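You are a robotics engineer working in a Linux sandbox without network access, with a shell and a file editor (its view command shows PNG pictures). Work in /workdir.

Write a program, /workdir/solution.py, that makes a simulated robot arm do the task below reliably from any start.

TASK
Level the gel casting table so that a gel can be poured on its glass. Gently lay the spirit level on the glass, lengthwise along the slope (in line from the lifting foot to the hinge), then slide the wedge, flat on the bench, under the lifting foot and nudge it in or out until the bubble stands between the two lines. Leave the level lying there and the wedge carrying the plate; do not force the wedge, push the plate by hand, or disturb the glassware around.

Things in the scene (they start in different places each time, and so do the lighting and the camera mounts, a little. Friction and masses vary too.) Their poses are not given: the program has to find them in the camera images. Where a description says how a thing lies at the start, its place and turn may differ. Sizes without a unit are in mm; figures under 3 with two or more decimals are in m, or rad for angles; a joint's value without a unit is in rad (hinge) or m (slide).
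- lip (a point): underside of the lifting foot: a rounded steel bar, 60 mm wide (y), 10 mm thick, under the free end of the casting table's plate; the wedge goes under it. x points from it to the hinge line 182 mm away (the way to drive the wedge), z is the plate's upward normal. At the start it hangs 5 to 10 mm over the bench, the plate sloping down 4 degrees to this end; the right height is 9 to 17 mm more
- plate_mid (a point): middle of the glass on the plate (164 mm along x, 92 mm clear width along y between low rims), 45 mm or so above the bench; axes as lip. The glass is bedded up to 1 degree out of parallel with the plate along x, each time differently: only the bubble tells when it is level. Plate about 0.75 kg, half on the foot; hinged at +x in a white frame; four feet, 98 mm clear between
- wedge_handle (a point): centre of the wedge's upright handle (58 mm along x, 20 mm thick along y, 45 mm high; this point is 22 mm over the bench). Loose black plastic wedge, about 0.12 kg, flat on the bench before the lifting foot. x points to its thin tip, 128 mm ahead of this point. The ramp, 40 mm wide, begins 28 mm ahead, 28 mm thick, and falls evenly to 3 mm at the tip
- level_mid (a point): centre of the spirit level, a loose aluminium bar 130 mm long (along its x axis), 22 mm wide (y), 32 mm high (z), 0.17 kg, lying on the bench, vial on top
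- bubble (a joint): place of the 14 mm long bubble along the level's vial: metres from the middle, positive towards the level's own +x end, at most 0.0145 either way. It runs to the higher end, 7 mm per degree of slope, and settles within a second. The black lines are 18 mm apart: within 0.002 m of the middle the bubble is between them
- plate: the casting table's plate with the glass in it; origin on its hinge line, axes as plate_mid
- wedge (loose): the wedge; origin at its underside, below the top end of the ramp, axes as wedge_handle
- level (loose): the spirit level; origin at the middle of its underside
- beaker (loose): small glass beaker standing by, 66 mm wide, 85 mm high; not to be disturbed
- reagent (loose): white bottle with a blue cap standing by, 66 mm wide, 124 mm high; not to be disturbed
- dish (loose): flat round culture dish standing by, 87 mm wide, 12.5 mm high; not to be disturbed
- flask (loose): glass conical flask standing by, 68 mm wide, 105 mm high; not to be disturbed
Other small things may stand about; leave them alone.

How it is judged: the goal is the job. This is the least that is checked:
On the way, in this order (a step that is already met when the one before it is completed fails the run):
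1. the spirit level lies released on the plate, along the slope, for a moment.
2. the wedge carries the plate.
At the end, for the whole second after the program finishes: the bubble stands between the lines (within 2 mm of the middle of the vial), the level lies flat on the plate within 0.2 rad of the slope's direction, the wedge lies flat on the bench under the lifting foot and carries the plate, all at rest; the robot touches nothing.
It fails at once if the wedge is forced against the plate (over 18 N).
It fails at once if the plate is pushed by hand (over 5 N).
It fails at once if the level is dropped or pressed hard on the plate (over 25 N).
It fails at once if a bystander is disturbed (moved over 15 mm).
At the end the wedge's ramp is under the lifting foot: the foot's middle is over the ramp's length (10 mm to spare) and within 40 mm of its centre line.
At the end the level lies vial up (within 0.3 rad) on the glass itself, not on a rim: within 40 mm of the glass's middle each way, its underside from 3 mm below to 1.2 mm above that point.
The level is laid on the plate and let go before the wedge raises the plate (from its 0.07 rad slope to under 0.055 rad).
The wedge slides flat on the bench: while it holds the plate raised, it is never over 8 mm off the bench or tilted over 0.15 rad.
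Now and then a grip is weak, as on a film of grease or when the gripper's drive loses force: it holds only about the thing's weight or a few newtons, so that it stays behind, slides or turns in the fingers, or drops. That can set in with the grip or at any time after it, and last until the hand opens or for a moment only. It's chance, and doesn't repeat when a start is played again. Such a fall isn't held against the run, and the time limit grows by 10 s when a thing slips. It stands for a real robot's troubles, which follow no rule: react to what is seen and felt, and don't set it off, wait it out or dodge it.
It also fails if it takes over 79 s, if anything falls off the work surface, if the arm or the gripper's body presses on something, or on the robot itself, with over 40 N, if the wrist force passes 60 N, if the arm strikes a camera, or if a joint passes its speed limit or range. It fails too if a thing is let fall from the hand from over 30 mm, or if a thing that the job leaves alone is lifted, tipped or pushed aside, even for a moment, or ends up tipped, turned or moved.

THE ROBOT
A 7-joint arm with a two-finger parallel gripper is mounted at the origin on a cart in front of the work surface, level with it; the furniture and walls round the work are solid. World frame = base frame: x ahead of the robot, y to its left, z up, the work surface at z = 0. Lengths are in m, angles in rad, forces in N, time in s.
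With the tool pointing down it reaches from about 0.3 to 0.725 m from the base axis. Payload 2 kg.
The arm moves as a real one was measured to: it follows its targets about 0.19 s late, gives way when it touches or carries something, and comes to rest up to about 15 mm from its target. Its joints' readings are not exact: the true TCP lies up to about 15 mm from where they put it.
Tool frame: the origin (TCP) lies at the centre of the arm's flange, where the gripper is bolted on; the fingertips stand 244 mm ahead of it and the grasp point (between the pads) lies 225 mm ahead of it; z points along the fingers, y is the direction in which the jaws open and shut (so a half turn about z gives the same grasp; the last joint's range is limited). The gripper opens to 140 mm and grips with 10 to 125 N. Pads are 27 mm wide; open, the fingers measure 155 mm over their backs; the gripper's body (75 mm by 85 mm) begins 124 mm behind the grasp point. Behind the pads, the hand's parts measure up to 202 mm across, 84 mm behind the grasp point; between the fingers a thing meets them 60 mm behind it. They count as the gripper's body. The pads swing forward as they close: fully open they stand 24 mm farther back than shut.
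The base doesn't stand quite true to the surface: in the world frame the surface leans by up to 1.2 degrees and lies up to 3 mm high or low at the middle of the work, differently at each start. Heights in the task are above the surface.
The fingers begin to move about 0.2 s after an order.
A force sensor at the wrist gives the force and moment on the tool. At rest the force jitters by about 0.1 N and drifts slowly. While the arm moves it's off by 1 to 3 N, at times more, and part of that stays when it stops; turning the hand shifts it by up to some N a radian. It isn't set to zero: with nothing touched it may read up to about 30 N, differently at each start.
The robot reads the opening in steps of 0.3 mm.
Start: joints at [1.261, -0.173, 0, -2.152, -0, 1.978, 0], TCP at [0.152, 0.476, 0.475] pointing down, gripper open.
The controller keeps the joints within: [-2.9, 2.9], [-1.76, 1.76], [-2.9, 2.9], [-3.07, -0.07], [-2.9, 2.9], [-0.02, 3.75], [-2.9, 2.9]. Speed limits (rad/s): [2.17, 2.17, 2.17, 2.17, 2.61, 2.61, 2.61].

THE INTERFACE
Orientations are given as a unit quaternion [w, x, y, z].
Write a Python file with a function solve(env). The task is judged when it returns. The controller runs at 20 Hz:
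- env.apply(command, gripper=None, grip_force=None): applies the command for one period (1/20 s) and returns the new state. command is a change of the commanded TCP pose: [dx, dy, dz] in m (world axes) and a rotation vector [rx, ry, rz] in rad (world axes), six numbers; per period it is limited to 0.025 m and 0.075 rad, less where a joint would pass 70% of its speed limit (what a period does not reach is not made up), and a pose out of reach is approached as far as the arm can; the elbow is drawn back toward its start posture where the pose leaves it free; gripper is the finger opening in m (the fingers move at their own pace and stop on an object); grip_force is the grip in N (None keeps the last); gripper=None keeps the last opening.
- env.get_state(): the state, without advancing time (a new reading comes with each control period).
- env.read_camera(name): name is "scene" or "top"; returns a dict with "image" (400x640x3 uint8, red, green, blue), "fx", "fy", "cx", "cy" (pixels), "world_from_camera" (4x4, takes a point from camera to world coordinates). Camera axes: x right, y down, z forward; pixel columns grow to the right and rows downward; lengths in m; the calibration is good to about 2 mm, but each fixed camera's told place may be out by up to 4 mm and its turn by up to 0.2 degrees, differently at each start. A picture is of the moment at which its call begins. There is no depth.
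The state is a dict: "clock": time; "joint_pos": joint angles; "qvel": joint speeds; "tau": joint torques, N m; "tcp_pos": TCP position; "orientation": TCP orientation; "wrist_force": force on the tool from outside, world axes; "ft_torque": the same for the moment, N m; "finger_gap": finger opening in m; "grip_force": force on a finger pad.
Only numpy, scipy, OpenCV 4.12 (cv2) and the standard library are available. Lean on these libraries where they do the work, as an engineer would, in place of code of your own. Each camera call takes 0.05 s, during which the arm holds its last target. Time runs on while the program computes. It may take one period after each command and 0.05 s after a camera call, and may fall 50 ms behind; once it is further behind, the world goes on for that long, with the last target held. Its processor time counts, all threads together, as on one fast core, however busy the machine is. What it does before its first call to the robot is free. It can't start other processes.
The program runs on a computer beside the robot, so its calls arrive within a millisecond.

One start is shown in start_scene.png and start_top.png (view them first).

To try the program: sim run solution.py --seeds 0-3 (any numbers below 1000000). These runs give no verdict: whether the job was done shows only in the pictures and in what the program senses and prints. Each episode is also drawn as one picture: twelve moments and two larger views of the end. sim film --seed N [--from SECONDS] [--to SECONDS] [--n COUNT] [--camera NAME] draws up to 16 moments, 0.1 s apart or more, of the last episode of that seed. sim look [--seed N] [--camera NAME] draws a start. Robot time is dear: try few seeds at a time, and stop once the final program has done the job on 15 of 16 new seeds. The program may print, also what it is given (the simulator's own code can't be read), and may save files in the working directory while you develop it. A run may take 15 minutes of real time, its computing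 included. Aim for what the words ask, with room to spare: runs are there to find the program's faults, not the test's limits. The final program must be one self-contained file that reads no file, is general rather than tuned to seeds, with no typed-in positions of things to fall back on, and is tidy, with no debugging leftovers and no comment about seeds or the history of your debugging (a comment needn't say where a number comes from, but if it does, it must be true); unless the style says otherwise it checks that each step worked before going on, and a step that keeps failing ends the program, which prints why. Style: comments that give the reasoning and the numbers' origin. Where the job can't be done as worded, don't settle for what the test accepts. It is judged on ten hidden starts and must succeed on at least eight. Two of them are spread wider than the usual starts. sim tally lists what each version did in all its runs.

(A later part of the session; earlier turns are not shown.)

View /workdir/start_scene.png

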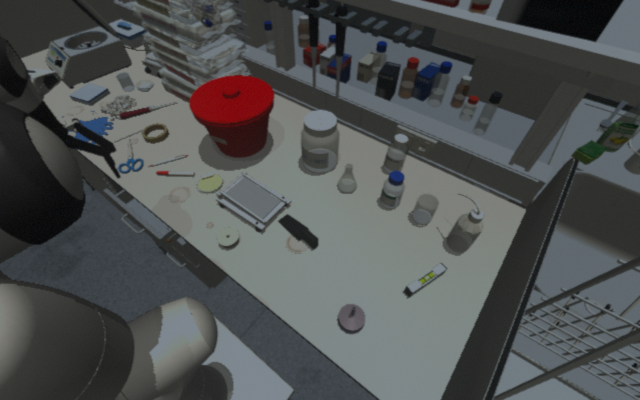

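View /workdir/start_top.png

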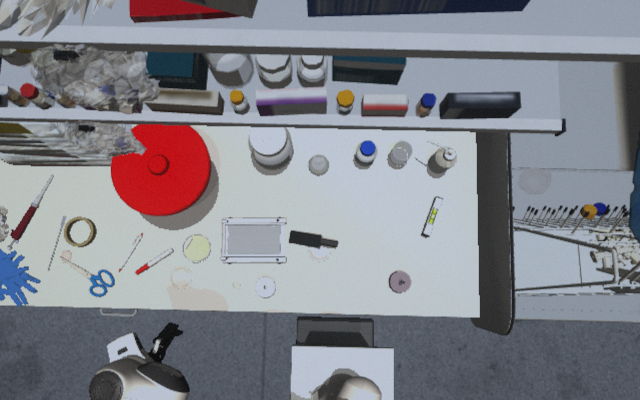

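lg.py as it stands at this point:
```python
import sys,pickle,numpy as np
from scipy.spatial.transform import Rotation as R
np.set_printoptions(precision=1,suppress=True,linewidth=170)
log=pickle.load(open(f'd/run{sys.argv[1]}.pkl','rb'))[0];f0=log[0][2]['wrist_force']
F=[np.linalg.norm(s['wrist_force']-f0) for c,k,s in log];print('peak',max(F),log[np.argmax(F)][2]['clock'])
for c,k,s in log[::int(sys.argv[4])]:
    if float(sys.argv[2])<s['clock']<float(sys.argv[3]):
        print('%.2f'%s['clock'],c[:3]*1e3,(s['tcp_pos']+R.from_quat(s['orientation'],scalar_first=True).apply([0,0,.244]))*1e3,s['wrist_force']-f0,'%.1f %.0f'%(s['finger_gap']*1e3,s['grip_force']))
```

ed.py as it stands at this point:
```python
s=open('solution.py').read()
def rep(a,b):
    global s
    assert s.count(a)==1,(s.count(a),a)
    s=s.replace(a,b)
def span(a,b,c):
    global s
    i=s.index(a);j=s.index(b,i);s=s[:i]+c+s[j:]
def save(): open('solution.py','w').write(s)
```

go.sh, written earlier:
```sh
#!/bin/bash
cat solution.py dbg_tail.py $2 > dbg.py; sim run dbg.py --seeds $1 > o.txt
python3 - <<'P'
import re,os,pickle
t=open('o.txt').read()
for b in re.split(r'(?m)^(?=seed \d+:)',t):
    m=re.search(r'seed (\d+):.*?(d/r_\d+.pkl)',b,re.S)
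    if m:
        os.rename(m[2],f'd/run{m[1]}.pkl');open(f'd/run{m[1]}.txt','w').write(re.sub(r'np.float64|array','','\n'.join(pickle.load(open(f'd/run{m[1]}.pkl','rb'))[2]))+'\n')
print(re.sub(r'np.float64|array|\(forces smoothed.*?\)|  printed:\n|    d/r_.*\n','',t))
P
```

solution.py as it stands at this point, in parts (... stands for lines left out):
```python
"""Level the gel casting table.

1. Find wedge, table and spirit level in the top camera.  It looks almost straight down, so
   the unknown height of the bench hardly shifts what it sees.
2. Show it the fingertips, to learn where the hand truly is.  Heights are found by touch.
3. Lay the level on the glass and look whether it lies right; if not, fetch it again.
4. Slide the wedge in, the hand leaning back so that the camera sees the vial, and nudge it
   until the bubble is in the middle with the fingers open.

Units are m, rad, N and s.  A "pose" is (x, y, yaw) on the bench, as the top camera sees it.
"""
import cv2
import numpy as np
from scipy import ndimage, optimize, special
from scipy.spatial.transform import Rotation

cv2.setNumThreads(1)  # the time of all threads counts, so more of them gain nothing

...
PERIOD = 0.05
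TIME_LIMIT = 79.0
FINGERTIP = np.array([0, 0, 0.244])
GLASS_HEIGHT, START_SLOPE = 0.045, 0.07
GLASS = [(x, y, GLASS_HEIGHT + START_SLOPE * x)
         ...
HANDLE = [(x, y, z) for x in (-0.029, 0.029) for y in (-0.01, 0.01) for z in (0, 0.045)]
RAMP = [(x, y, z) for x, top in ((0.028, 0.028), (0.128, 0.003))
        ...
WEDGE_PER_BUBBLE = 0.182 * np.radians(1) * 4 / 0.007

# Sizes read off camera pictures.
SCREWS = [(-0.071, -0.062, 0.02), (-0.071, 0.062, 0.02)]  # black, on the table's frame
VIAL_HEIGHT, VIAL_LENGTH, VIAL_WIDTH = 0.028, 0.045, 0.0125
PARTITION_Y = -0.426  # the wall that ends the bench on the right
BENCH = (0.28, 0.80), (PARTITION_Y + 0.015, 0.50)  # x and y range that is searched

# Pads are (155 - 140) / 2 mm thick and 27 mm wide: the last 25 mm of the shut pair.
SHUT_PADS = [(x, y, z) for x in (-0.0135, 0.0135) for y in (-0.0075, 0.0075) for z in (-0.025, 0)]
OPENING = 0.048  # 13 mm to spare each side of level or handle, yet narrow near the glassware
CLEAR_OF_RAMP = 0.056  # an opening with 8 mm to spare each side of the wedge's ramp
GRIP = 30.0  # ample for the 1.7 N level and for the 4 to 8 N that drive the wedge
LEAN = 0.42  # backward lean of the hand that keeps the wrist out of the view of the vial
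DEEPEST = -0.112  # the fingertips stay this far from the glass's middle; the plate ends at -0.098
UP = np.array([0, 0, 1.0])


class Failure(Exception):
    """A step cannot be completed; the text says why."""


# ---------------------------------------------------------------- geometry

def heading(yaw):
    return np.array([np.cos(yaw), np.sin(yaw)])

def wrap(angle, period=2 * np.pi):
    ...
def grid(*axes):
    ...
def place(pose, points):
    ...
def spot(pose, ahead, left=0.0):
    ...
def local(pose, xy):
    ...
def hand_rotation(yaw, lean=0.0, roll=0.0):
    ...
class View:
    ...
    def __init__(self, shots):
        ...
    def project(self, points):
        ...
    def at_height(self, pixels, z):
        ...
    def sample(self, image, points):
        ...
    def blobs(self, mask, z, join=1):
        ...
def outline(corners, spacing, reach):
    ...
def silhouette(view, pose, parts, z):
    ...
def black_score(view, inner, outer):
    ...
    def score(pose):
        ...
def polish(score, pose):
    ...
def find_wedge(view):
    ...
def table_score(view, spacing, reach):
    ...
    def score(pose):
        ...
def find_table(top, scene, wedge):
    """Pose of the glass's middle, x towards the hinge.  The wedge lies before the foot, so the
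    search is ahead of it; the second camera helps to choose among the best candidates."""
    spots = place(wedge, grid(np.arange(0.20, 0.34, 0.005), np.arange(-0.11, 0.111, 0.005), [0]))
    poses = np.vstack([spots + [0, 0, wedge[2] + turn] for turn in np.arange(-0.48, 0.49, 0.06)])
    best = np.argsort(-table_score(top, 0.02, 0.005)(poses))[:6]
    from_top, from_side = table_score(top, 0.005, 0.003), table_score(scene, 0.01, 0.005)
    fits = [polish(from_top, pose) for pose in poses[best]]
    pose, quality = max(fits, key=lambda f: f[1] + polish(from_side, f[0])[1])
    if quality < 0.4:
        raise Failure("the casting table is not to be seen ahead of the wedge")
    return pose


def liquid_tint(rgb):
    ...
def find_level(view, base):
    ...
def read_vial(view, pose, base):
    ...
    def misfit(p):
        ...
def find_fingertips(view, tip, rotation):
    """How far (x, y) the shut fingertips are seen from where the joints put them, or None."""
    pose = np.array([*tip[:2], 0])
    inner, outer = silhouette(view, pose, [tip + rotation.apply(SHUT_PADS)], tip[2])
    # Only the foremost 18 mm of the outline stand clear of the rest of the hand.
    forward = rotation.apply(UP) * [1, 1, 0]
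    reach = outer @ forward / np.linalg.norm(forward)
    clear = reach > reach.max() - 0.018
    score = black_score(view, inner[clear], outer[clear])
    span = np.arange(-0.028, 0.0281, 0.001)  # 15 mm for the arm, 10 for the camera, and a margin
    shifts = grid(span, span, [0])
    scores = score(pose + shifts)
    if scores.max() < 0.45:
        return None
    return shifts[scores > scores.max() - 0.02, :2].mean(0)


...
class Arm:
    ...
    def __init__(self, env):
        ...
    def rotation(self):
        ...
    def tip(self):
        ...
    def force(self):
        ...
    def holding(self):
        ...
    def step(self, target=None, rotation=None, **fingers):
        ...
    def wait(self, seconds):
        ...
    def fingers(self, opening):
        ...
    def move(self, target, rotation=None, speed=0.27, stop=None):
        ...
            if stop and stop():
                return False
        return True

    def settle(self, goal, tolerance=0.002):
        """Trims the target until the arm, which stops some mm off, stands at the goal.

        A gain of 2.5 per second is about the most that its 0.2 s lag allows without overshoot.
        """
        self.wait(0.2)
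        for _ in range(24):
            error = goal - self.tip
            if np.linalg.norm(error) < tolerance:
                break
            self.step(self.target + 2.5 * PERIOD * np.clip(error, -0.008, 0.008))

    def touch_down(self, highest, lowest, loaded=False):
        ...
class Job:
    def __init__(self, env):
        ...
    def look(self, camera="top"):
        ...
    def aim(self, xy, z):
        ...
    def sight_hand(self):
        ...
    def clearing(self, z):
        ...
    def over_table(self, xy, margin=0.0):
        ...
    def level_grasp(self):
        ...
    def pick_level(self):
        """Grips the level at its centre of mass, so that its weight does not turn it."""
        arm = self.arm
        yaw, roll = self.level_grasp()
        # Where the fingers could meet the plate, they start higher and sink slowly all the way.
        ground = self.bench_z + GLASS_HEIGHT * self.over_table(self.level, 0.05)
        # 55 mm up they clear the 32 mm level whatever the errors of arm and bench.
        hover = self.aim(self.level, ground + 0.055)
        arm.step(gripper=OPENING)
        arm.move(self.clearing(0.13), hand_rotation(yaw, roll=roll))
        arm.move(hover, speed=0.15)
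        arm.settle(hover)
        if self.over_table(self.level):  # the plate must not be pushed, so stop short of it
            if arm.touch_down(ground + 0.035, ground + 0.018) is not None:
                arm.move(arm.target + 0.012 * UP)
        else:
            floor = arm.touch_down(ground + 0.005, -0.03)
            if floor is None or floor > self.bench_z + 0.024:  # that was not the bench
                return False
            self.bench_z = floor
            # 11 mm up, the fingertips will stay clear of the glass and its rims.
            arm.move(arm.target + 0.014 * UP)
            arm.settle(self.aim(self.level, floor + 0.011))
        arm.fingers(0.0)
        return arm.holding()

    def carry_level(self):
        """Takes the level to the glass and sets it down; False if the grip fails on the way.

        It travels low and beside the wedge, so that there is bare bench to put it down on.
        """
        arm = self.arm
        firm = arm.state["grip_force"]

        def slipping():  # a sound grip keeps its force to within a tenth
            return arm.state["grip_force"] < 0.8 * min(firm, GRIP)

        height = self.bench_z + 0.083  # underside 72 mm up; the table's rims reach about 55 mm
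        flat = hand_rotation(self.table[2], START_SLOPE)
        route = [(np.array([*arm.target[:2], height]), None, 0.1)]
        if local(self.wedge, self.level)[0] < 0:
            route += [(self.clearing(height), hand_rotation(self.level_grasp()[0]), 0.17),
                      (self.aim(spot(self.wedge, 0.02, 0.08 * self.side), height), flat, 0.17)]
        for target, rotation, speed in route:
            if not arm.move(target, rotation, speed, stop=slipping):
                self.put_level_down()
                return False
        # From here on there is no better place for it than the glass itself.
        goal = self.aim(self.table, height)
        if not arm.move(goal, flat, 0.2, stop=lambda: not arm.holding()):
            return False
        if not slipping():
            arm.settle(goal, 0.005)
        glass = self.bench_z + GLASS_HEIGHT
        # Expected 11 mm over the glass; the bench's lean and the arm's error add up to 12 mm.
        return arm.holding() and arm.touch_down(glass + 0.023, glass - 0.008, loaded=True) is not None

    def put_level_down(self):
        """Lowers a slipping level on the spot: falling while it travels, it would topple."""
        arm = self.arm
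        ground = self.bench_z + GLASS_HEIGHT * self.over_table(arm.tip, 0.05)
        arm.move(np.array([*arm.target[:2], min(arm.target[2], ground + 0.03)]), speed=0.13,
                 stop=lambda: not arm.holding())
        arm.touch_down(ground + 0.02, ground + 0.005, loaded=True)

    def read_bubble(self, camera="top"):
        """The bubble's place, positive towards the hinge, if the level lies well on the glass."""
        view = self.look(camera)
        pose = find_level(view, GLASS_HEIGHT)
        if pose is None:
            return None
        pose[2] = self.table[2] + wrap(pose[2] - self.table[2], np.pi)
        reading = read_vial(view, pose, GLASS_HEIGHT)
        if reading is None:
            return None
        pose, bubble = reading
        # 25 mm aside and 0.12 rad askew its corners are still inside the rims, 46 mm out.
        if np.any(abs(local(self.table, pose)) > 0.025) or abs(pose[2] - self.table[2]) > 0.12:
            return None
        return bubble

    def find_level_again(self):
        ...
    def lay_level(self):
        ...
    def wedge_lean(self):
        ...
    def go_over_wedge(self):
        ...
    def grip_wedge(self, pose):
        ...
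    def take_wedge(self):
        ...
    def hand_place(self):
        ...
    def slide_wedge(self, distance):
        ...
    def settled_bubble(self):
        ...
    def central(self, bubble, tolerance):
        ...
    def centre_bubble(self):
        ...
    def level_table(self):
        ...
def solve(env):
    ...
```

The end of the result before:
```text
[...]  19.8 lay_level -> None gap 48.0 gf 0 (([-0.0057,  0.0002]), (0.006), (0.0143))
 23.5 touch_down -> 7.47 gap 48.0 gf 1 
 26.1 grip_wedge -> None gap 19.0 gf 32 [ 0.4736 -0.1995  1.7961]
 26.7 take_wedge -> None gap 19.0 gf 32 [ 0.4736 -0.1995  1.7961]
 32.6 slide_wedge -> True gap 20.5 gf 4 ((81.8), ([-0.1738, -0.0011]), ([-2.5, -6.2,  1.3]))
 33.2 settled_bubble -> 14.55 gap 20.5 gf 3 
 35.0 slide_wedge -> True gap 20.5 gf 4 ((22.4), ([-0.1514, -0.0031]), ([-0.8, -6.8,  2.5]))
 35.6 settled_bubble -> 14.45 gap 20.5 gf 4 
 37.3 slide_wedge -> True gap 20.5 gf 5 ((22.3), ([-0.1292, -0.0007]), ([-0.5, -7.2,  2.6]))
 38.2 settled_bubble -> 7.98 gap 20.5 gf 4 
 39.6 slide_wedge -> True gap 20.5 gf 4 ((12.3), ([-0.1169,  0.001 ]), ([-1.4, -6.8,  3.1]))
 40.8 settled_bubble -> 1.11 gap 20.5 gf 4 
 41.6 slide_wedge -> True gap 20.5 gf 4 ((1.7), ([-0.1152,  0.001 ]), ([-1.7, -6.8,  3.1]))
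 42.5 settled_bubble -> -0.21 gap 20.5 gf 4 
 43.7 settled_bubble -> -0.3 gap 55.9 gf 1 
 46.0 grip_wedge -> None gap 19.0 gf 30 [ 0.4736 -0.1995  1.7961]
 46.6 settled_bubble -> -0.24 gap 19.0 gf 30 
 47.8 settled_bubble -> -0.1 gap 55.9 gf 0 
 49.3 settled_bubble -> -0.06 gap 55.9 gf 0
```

```bash
cd /workdir; python3 - <<'E'
import pickle,cv2,numpy as np
from solution import *
p=pickle.load(open('d/run21.pkl','rb'))[1];R=[]
for n in ('top','scene'):
    v=View([[x for x in p if x[1]==n][-1][2]]);u=v.project(np.array([.596,.245,.07]))
    R.append(cv2.resize(cv2.getRectSubPix(v.rgb,(56,40),tuple(u)),None,fx=14,fy=14,interpolation=cv2.INTER_CUBIC)[:,:,::-1])
cv2.imwrite('pics/z.png',np.uint8(np.hstack(R).clip(0,255)))
E
python3 lg.py 21 13.6 16.2 3; ./go.sh 22 f2.py; cut -c1-130 d/run22.txt | head -18
```

View /workdir/pics/z.png

```text
peak 8.529721478107785 25.9833
13.73 [ 0.1  9.8 -0. ] [ 457.6 -150.8   82.6] [ 0.1 -1.3 -1.7] 20.5 29
13.88 [ 0.2  9.8 -0. ] [ 458.2 -118.5   82.6] [ 0.7 -0.4 -1.9] 20.5 29
14.03 [ 0.3  9.1 -0. ] [458.3 -85.2  83.5] [ 2.2  0.8 -2.6] 20.5 29
14.18 [ 0.4  7.8 -0. ] [458.  -53.5  84.3] [ 2.3 -0.  -1.1] 21.2 17
14.33 [ 0.   0.  -7.1] [457.4 -26.8  84.4] [ 0.2  1.6 -1.7] 19.9 37
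14.48 [ 0.   0.  -8.4] [453.6 -17.6  79.2] [ 0.9  1.9 -0.3] 19.9 37
14.63 [ 0.   0.  -1.8] [451.3 -18.7  62.1] [ 0.6  0.2 -1.4] 19.9 37
14.78 [ 0.  0. -0.] [447.5 -19.6  42.1] [-0.2  0.1 -2.7] 19.9 37
14.93 [ 0.   0.  -1.2] [446.1 -20.1  34. ] [-0.6  0.6 -2.1] 19.9 37
15.08 [ 0.   0.  -1.1] [446.8 -20.1  33.5] [-0.1  0.2 -1.7] 19.9 37
15.23 [-0.1  0.  -1.1] [447.9 -19.8  32.8] [ 0.1  0.3 -1.4] 19.9 37
15.38 [-0.2 -0.  -0.9] [448.5 -19.6  30.3] [ 0.3  0.1 -1.7] 19.9 37
15.53 [-0.2 -0.  -0.7] [448.7 -19.6  27. ] [ 0.4  0.4 -1.8] 19.9 37
15.68 [-0.2 -0.  -0.7] [448.4 -19.7  24.1] [ 1.1  0.5 -1.3] 19.9 37
15.83 [-0.1 -0.  -0.7] [448.  -19.8  21.8] [0.3 0.5 0.9] 19.9 38
15.98 [0.  0.  2.8] [448.3 -19.8  21.7] [-0.6  0.2  1.6] 19.9 38
16.13 [0. 0. 0.] [448.4 -19.8  21.7] [-0.2  0.4  1.9] 19.9 38
seed 22: ran (60.43 s, 0.38 s of it while the program computed)
  peaks : {'wrist_N': 7.22, 'joint_speed': 0.58}
    The table is level: the bubble is -0.2 mm from the middle.
    END top ((-0.24), ([1.9, 4.2]), (0.009))
    END scene ((0.36), ([4.7, 7.9]), (0.014))
seed 22 drawn, picture: /workdir/pics/film_46_22.png
1 run

  0.1 find_wedge -> [ 0.5881 -0.1012  1.5791] gap 140.0 gf 0 
  0.5 find_table -> [0.5545 0.141  1.6472] gap 140.0 gf 0 
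  3.5 find_fingertips -> [-0.0034  0.0052] gap 0.0 gf 0 
  4.8 find_fingertips -> [-0.0014  0.0057] gap 0.0 gf 0 
  4.8 sight_hand -> None gap 0.0 gf 0 None
 10.7 touch_down -> 2.67 gap 48.0 gf 2 
 12.7 pick_level -> True gap 20.5 gf 29 [ 0.5284 -0.2121  2.8114]
 20.2 touch_down -> 54.26 gap 20.5 gf 29 
 20.2 carry_level -> True gap 20.5 gf 29 [ 0.5284 -0.2121  2.8114]
 26.1 find_wedge -> [ 0.5881 -0.1012  1.5791] gap 48.0 gf 0 
 26.1 find_level_again -> None gap 48.0 gf 0 [0.5344 0.1283 1.8186]
 31.7 touch_down -> None gap 48.0 gf 0 
 32.3 pick_level -> True gap 20.2 gf 30 [0.5344 0.1283 1.8186]
 35.0 touch_down -> 67.16 gap 19.6 gf 37 
 35.0 carry_level -> True gap 19.6 gf 37 [0.5344 0.1283 1.8186]
 37.4 lay_level -> None gap 48.0 gf 0 (([-0.0006,  0.0049]), (0.007), (0.0142))
 41.9 touch_down -> 3.43 gap 48.0 gf 1 
 44.4 grip_wedge -> None gap 19.0 gf 33 [0.5344 0.1283 1.8186]
```

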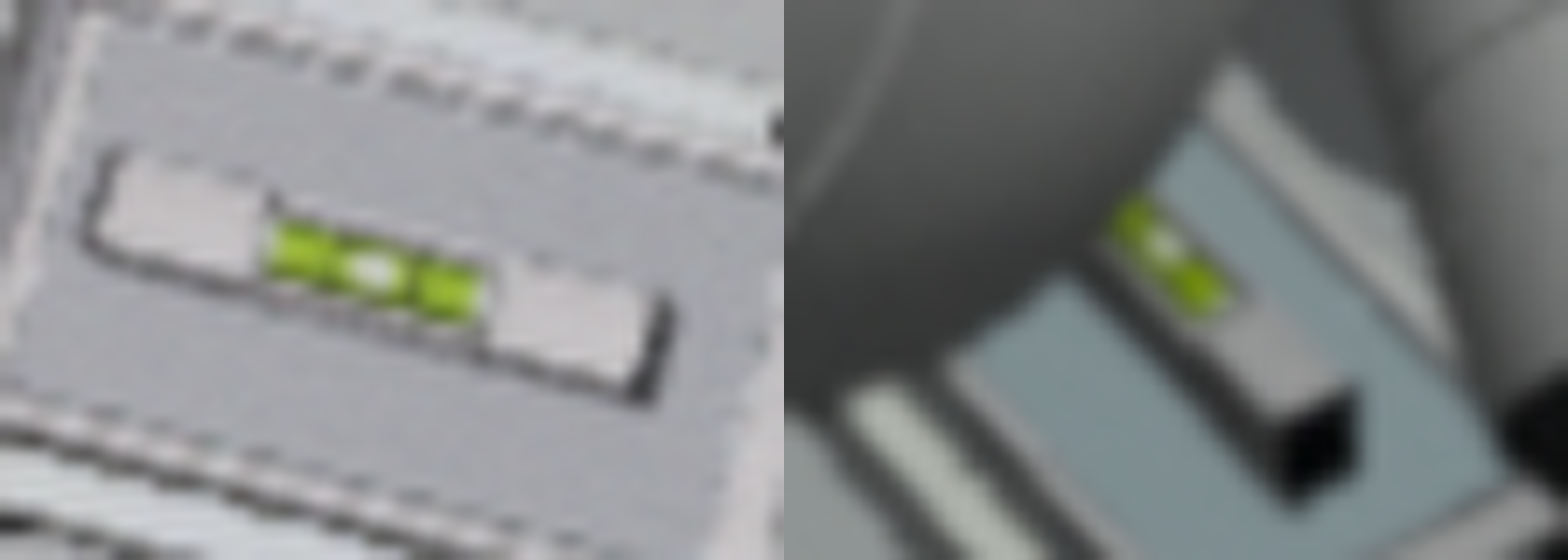

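```bash
cd /workdir; python3 - <<'E'
from ed import *
rep("ground + 0.018)","ground + 0.015)")
rep("glass - 0.008","glass - 0.015")
rep('def read_bubble(self, camera="top"):','def read_bubble(self):')
rep("view = self.look(camera)","view = self.look()")
rep("is about the most that its 0.2 s lag allows without overshoot.","keeps the overshoot small with the arm's 0.2 s lag.")
span("# Pads are (155","\n\nclass Failure",'''# Pads are (155 - 140) / 2 mm thick and 27 mm wide: the last 25 mm of the shut pair.
SHUT_PADS = [(x, y, z) for x in (-0.0135, 0.0135) for y in (-0.0075, 0.0075) for z in (-0.025, 0)]
OPENING = 0.048  # 13 mm to spare each side of level or handle, yet narrow near the glassware
CLEAR_OF_RAMP = 0.056  # an opening with 8 mm to spare each side of the wedge's ramp
GRIP = 30.0  # ample for the 1.7 N level and for the 4 to 8 N that drive the wedge
LEAN = 0.42  # backward lean of the hand that keeps the wrist out of the view of the vial
# The plate ends about 98 mm before the glass's middle; the fingertips stay 14 mm short of that.
DEEPEST = -0.112
UP = np.array([0, 0, 1.0])
''')
rep("    if scores.max() < 0.45:\n","    if scores.max() < 0.45:  # true fingertips score about 0.7 to 0.9\n")
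rep("    if quality < 0.4:\n","    if quality < 0.4:  # the true table scores about 0.7 to 1.2\n")
rep('''the camera sees the vial, and nudge it
   until the bubble is in the middle with the fingers open.
''','''the camera sees the vial, and nudge it
   until the bubble is in the middle with the fingers open.

The bench's extent, its partition, the shelf and the row of glassware at the back are taken as the
fixed workplace; the things that are handled are all found in the pictures.
''')
save()
E
awk 'length>101' solution.py; sim run solution.py --seeds 100-115 | sed 's/(forces smoothed.*limit)//' | grep -v printed:; sim tally | tail -2
```

```text
        return self.aim(np.array([min(self.level[0], 0.54), max(self.level[1], PARTITION_Y + 0.15)]), z)
        return arm.holding() and arm.touch_down(glass + 0.023, glass - 0.015, loaded=True) is not None
            if bubble / before > 0.85 and (not at_vial_end or self.hand_place()[0] > DEEPEST - 0.002):
seed 100: ran (45.38 s, 0.17 s of it while the program computed)
  peaks : {'wrist_N': 6.58, 'joint_speed': 0.67}
    The table is level: the bubble is +0.1 mm from the middle.
seed 101: ran (42.52 s, 0.22 s of it while the program computed)
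  peaks : {'wrist_N': 7.36, 'joint_speed': 0.63}
    The table is level: the bubble is +1.1 mm from the middle.
seed 102: ran (46.72 s, 0.22 s of it while the program computed)
  peaks : {'wrist_N': 7.46, 'joint_speed': 0.67}
    The table is level: the bubble is +0.1 mm from the middle.
seed 103: ran (39.97 s, 0.22 s of it while the program computed)
  peaks : {'wrist_N': 6.44, 'joint_speed': 0.62}
    The table is level: the bubble is +0.0 mm from the middle.
seed 104: ran (43.92 s, 0.22 s of it while the program computed)
  peaks : {'wrist_N': 7.07, 'joint_speed': 0.59}
    The table is level: the bubble is +0.1 mm from the middle.
seed 105: ran (42.63 s, 0.18 s of it while the program computed)
  peaks : {'wrist_N': 7.55, 'joint_speed': 0.58}
    The table is level: the bubble is -0.4 mm from the middle.
seed 106: ran (41.98 s, 0.23 s of it while the program computed)
  peaks : {'wrist_N': 8.43, 'joint_speed': 0.6}
    The table is level: the bubble is +0.2 mm from the middle.
seed 107: ran (40.33 s, 0.18 s of it while the program computed)
  peaks : {'wrist_N': 8.16, 'joint_speed': 0.58}
    The table is level: the bubble is +0.6 mm from the middle.
seed 108: ran (42.68 s, 0.23 s of it while the program computed)
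  peaks : {'wrist_N': 10.41, 'joint_speed': 0.61}
    The table is level: the bubble is +0.9 mm from the middle.
seed 109: ran (41.44 s, 0.19 s of it while the program computed)
  peaks : {'wrist_N': 9.38, 'joint_speed': 0.62}
    The table is level: the bubble is +0.1 mm from the middle.
seed 110: ran (41.08 s, 0.23 s of it while the program computed)
  peaks : {'wrist_N': 6.77, 'joint_speed': 0.54}
    The table is level: the bubble is +0.6 mm from the middle.
seed 111: ran (55.19 s, 0.19 s of it while the program computed)
  peaks : {'wrist_N': 7.39, 'joint_speed': 0.58}
    The table is level: the bubble is +0.2 mm from the middle.
seed 112: ran (43.42 s, 0.22 s of it while the program computed)
  peaks : {'wrist_N': 6.26, 'joint_speed': 0.64}
    The table is level: the bubble is +0.6 mm from the middle.
seed 113: ran (44.04 s, 0.24 s of it while the program computed)
  peaks : {'wrist_N': 8.37, 'joint_speed': 0.58}
    The table is level: the bubble is -0.4 mm from the middle.
seed 114: ran (50.12 s, 0.22 s of it while the program computed)
  peaks : {'wrist_N': 8.28, 'joint_speed': 0.61}
    The table is level: the bubble is -0.1 mm from the middle.
seed 115: ran (41.92 s, 0.22 s of it while the program computed)
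  peaks : {'wrist_N': 8.26, 'joint_speed': 0.63}
    The table is level: the bubble is -0.4 mm from the middle.
seed 100 drawn, picture: /workdir/pics/film_62_100.png
seed 101 drawn, picture: /workdir/pics/film_62_101.png
seed 102 drawn, picture: /workdir/pics/film_62_102.png
seed 103 drawn, picture: /workdir/pics/film_62_103.png
seed 104 drawn, picture: /workdir/pics/film_62_104.png
seed 105 drawn, picture: /workdir/pics/film_62_105.png
seed 106 drawn, picture: /workdir/pics/film_62_106.png
seed 107 drawn, picture: /workdir/pics/film_62_107.png
seed 108 drawn, picture: /workdir/pics/film_62_108.png
seed 109 drawn, picture: /workdir/pics/film_62_109.png
seed 110 drawn, picture: /workdir/pics/film_62_110.png
seed 111 drawn, picture: /workdir/pics/film_62_111.png
seed 112 drawn, picture: /workdir/pics/film_62_112.png
seed 113 drawn, picture: /workdir/pics/film_62_113.png
seed 114 drawn, picture: /workdir/pics/film_62_114.png
seed 115 drawn, picture: /workdir/pics/film_62_115.png
16 run
version 10, dbg.py: 1 runs, on seeds 6; peak wrist force 10 N, highest fall 0 mm, largest shift of a thing to be left alone 0 mm
version 11, solution.py as it stands: 16 runs, on seeds 100-115; peak wrist force 10 N, highest fall 0 mm, largest shift of a thing to be left alone 0 mm
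```

```bash
cd /workdir; python3 - <<'E'
import cv2,numpy as np
R=[]
for i in range(100,116):
    im=cv2.imread(f'pics/film_62_{i}.png')[675:,:600];a=im[170:330,180:380].astype(float)
    m=((a[...,1]-a[...,0])/(a[...,1]+10)>.55)&(a[...,1]>1.03*a[...,2]);y,x=np.median(np.argwhere(m),0)
    c=cv2.resize(cv2.getRectSubPix(im,(120,80),(x+198,y+170)),None,fx=4,fy=4,interpolation=cv2.INTER_CUBIC);cv2.putText(c,str(i),(3,18),0,.6,(0,0,255),2);R.append(c)
cv2.imwrite('pics/z.png',np.vstack([np.hstack(R[i:i+4]) for i in range(0,16,4)]))
E
sim tally
```

View /workdir/pics/z.png

View /workdir/pics/film_62_111.png

```text
version 1, grab.py: 2 runs, on seeds 0-1; peak wrist force 0 N, highest fall 0 mm, largest shift of a thing to be left alone 0 mm
version 2, grab.py: 10 runs, on seeds 2-11; peak wrist force 0 N, highest fall 0 mm, largest shift of a thing to be left alone 0 mm
version 3, e1.py: 1 runs, on seeds 3; peak wrist force 6 N, highest fall 0 mm, largest shift of a thing to be left alone 0 mm
version 4, e2.py: 3 runs, on seeds 2-3,6; peak wrist force 2 N, highest fall 0 mm, largest shift of a thing to be left alone 0 mm
version 5, dbg.py: 11 runs, on seeds 0-2,4-11; peak wrist force 12 N, highest fall 2 mm, largest shift of a thing to be left alone 0 mm
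version 6, dbg.py: 6 runs, on seeds 12-17; peak wrist force 9 N, highest fall 47 mm, largest shift of a thing to be left alone 0 mm
version 7, dbg.py: 9 runs, on seeds 6,12-19; peak wrist force 9 N, highest fall 0 mm, largest shift of a thing to be left alone 0 mm
version 8, dbg.py: 1 runs, on seeds 20; peak wrist force 8 N, highest fall 0 mm, largest shift of a thing to be left alone 0 mm
version 9, dbg.py: 2 runs, on seeds 21-22; peak wrist force 10 N, highest fall 0 mm, largest shift of a thing to be left alone 0 mm
version 10, dbg.py: 1 runs, on seeds 6; peak wrist force 10 N, highest fall 0 mm, largest shift of a thing to be left alone 0 mm
version 11, solution.py as it stands: 16 runs, on seeds 100-115; peak wrist force 10 N, highest fall 0 mm, largest shift of a thing to be left alone 0 mm
```

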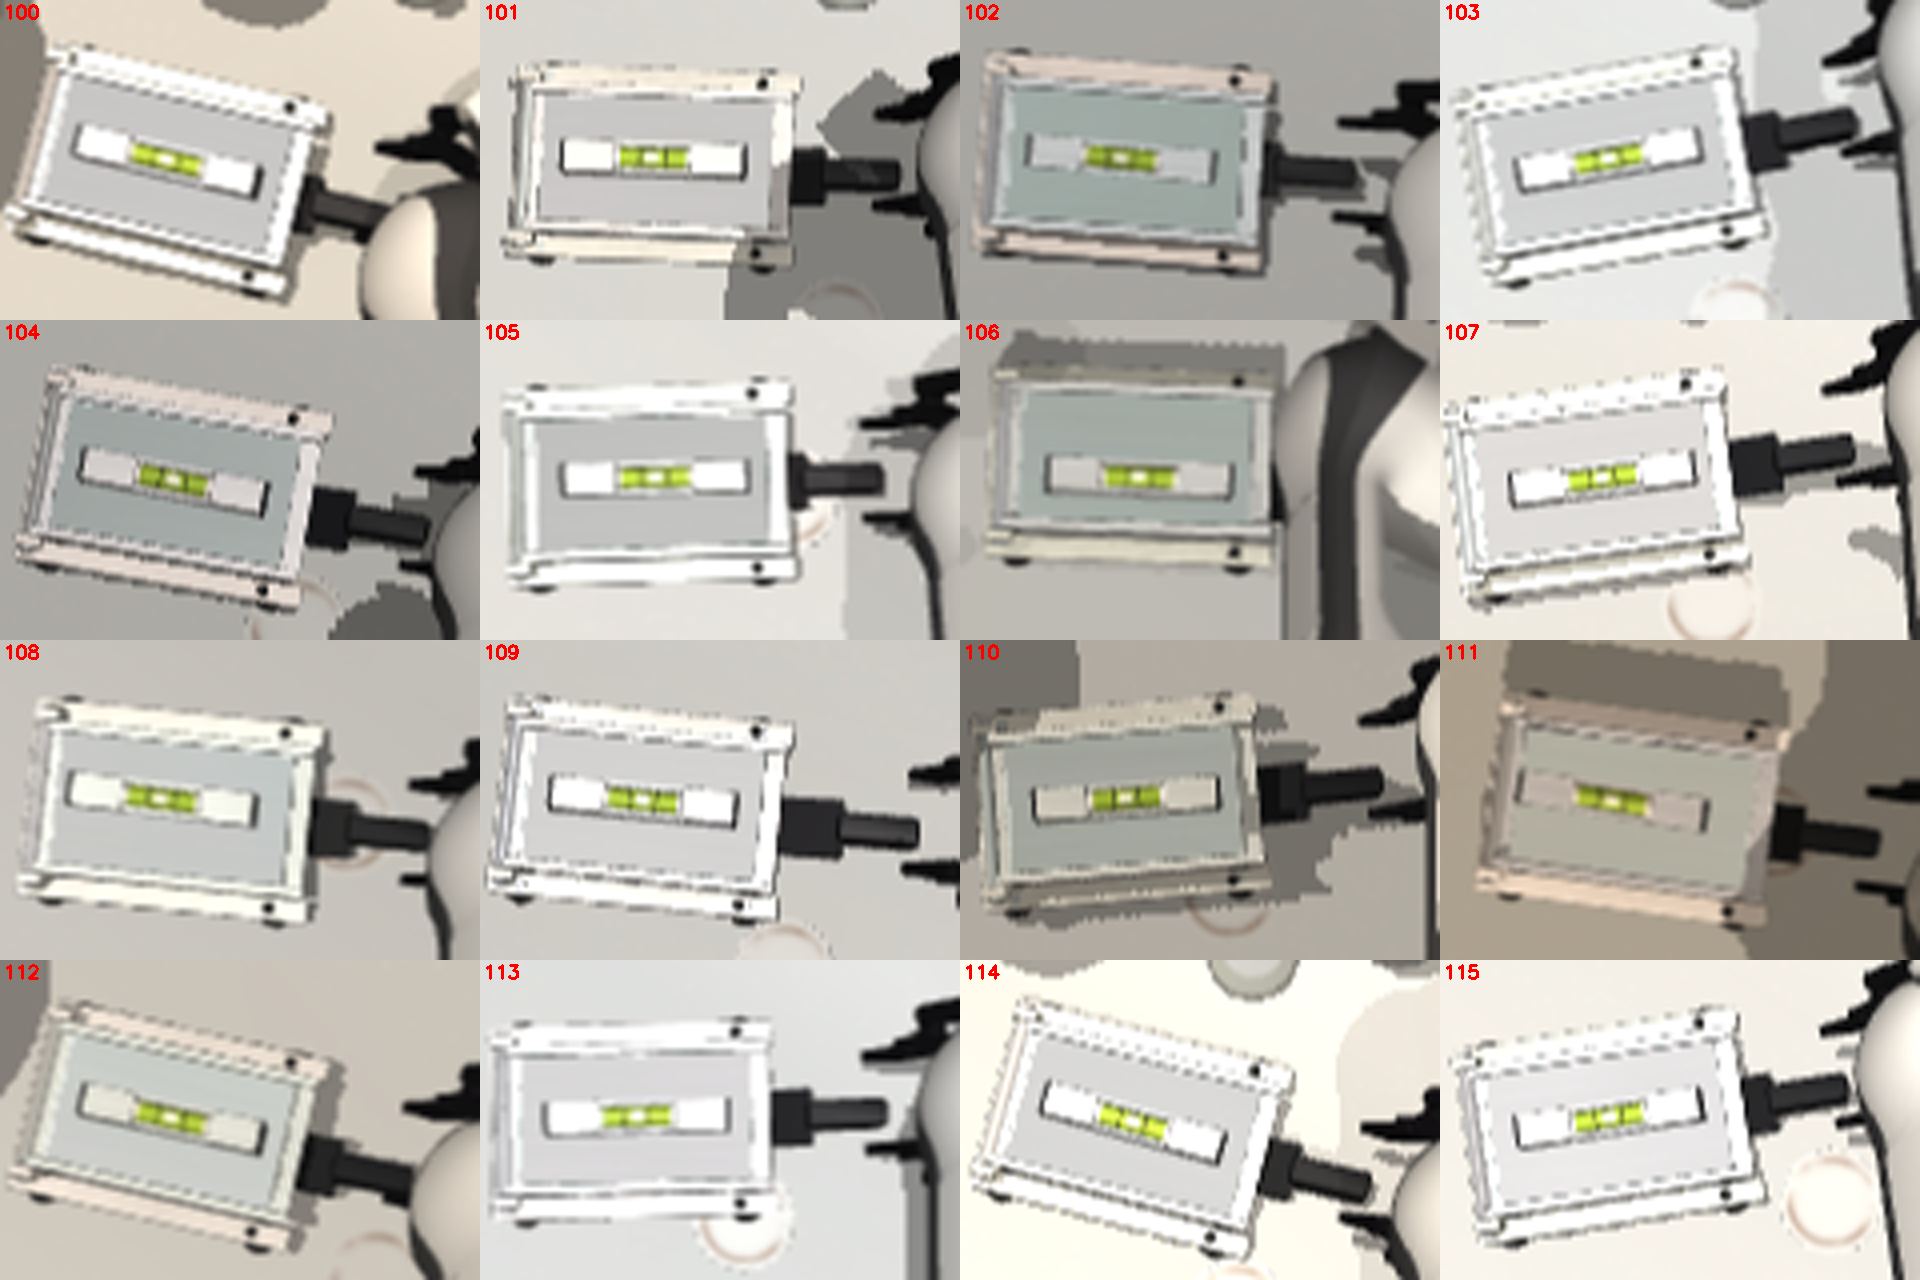

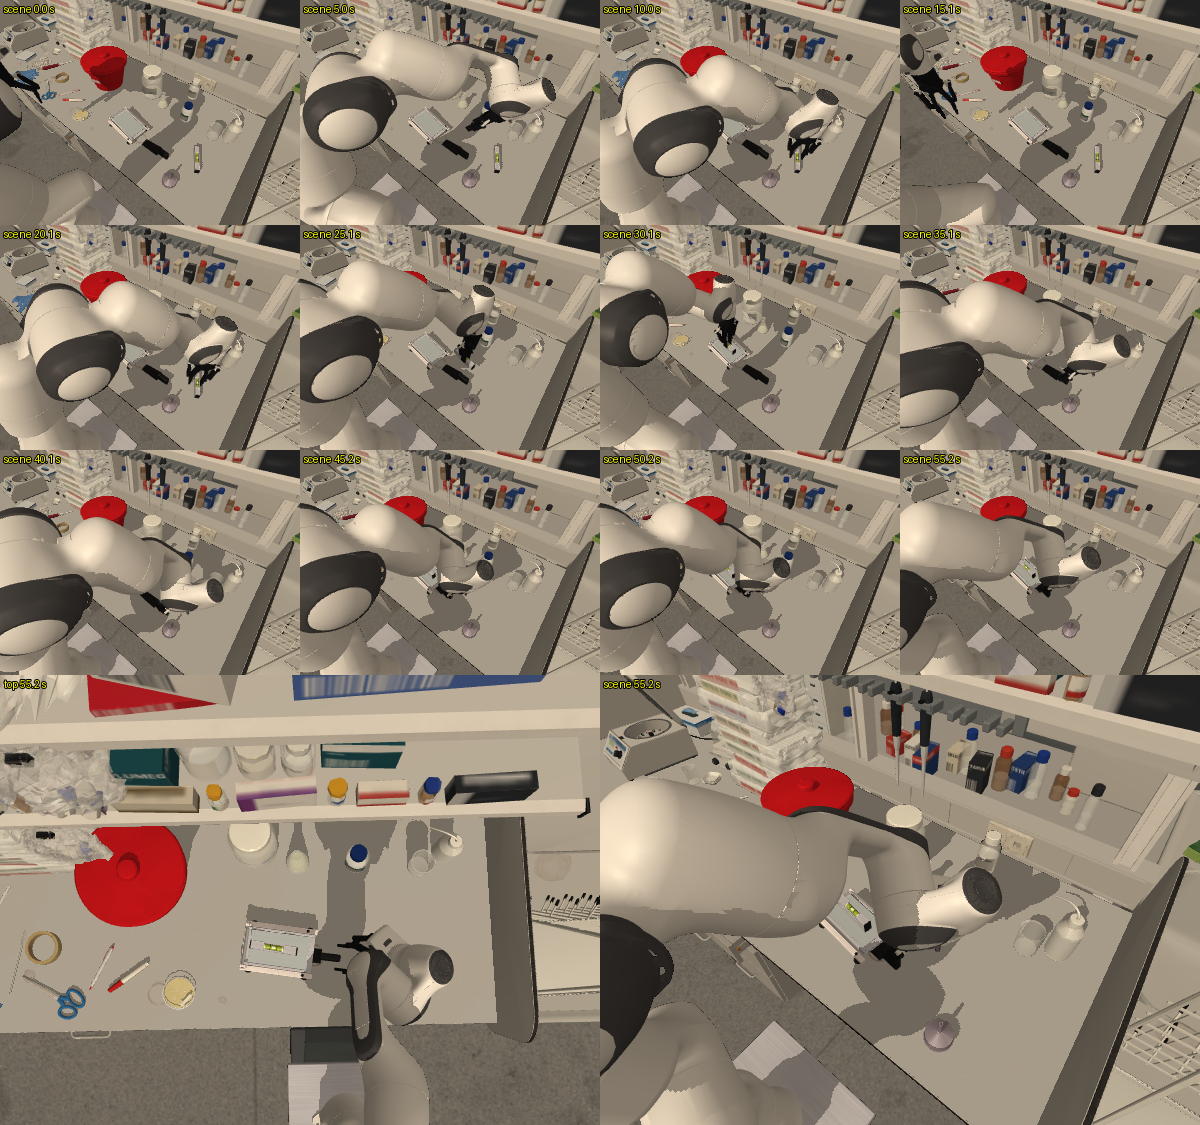

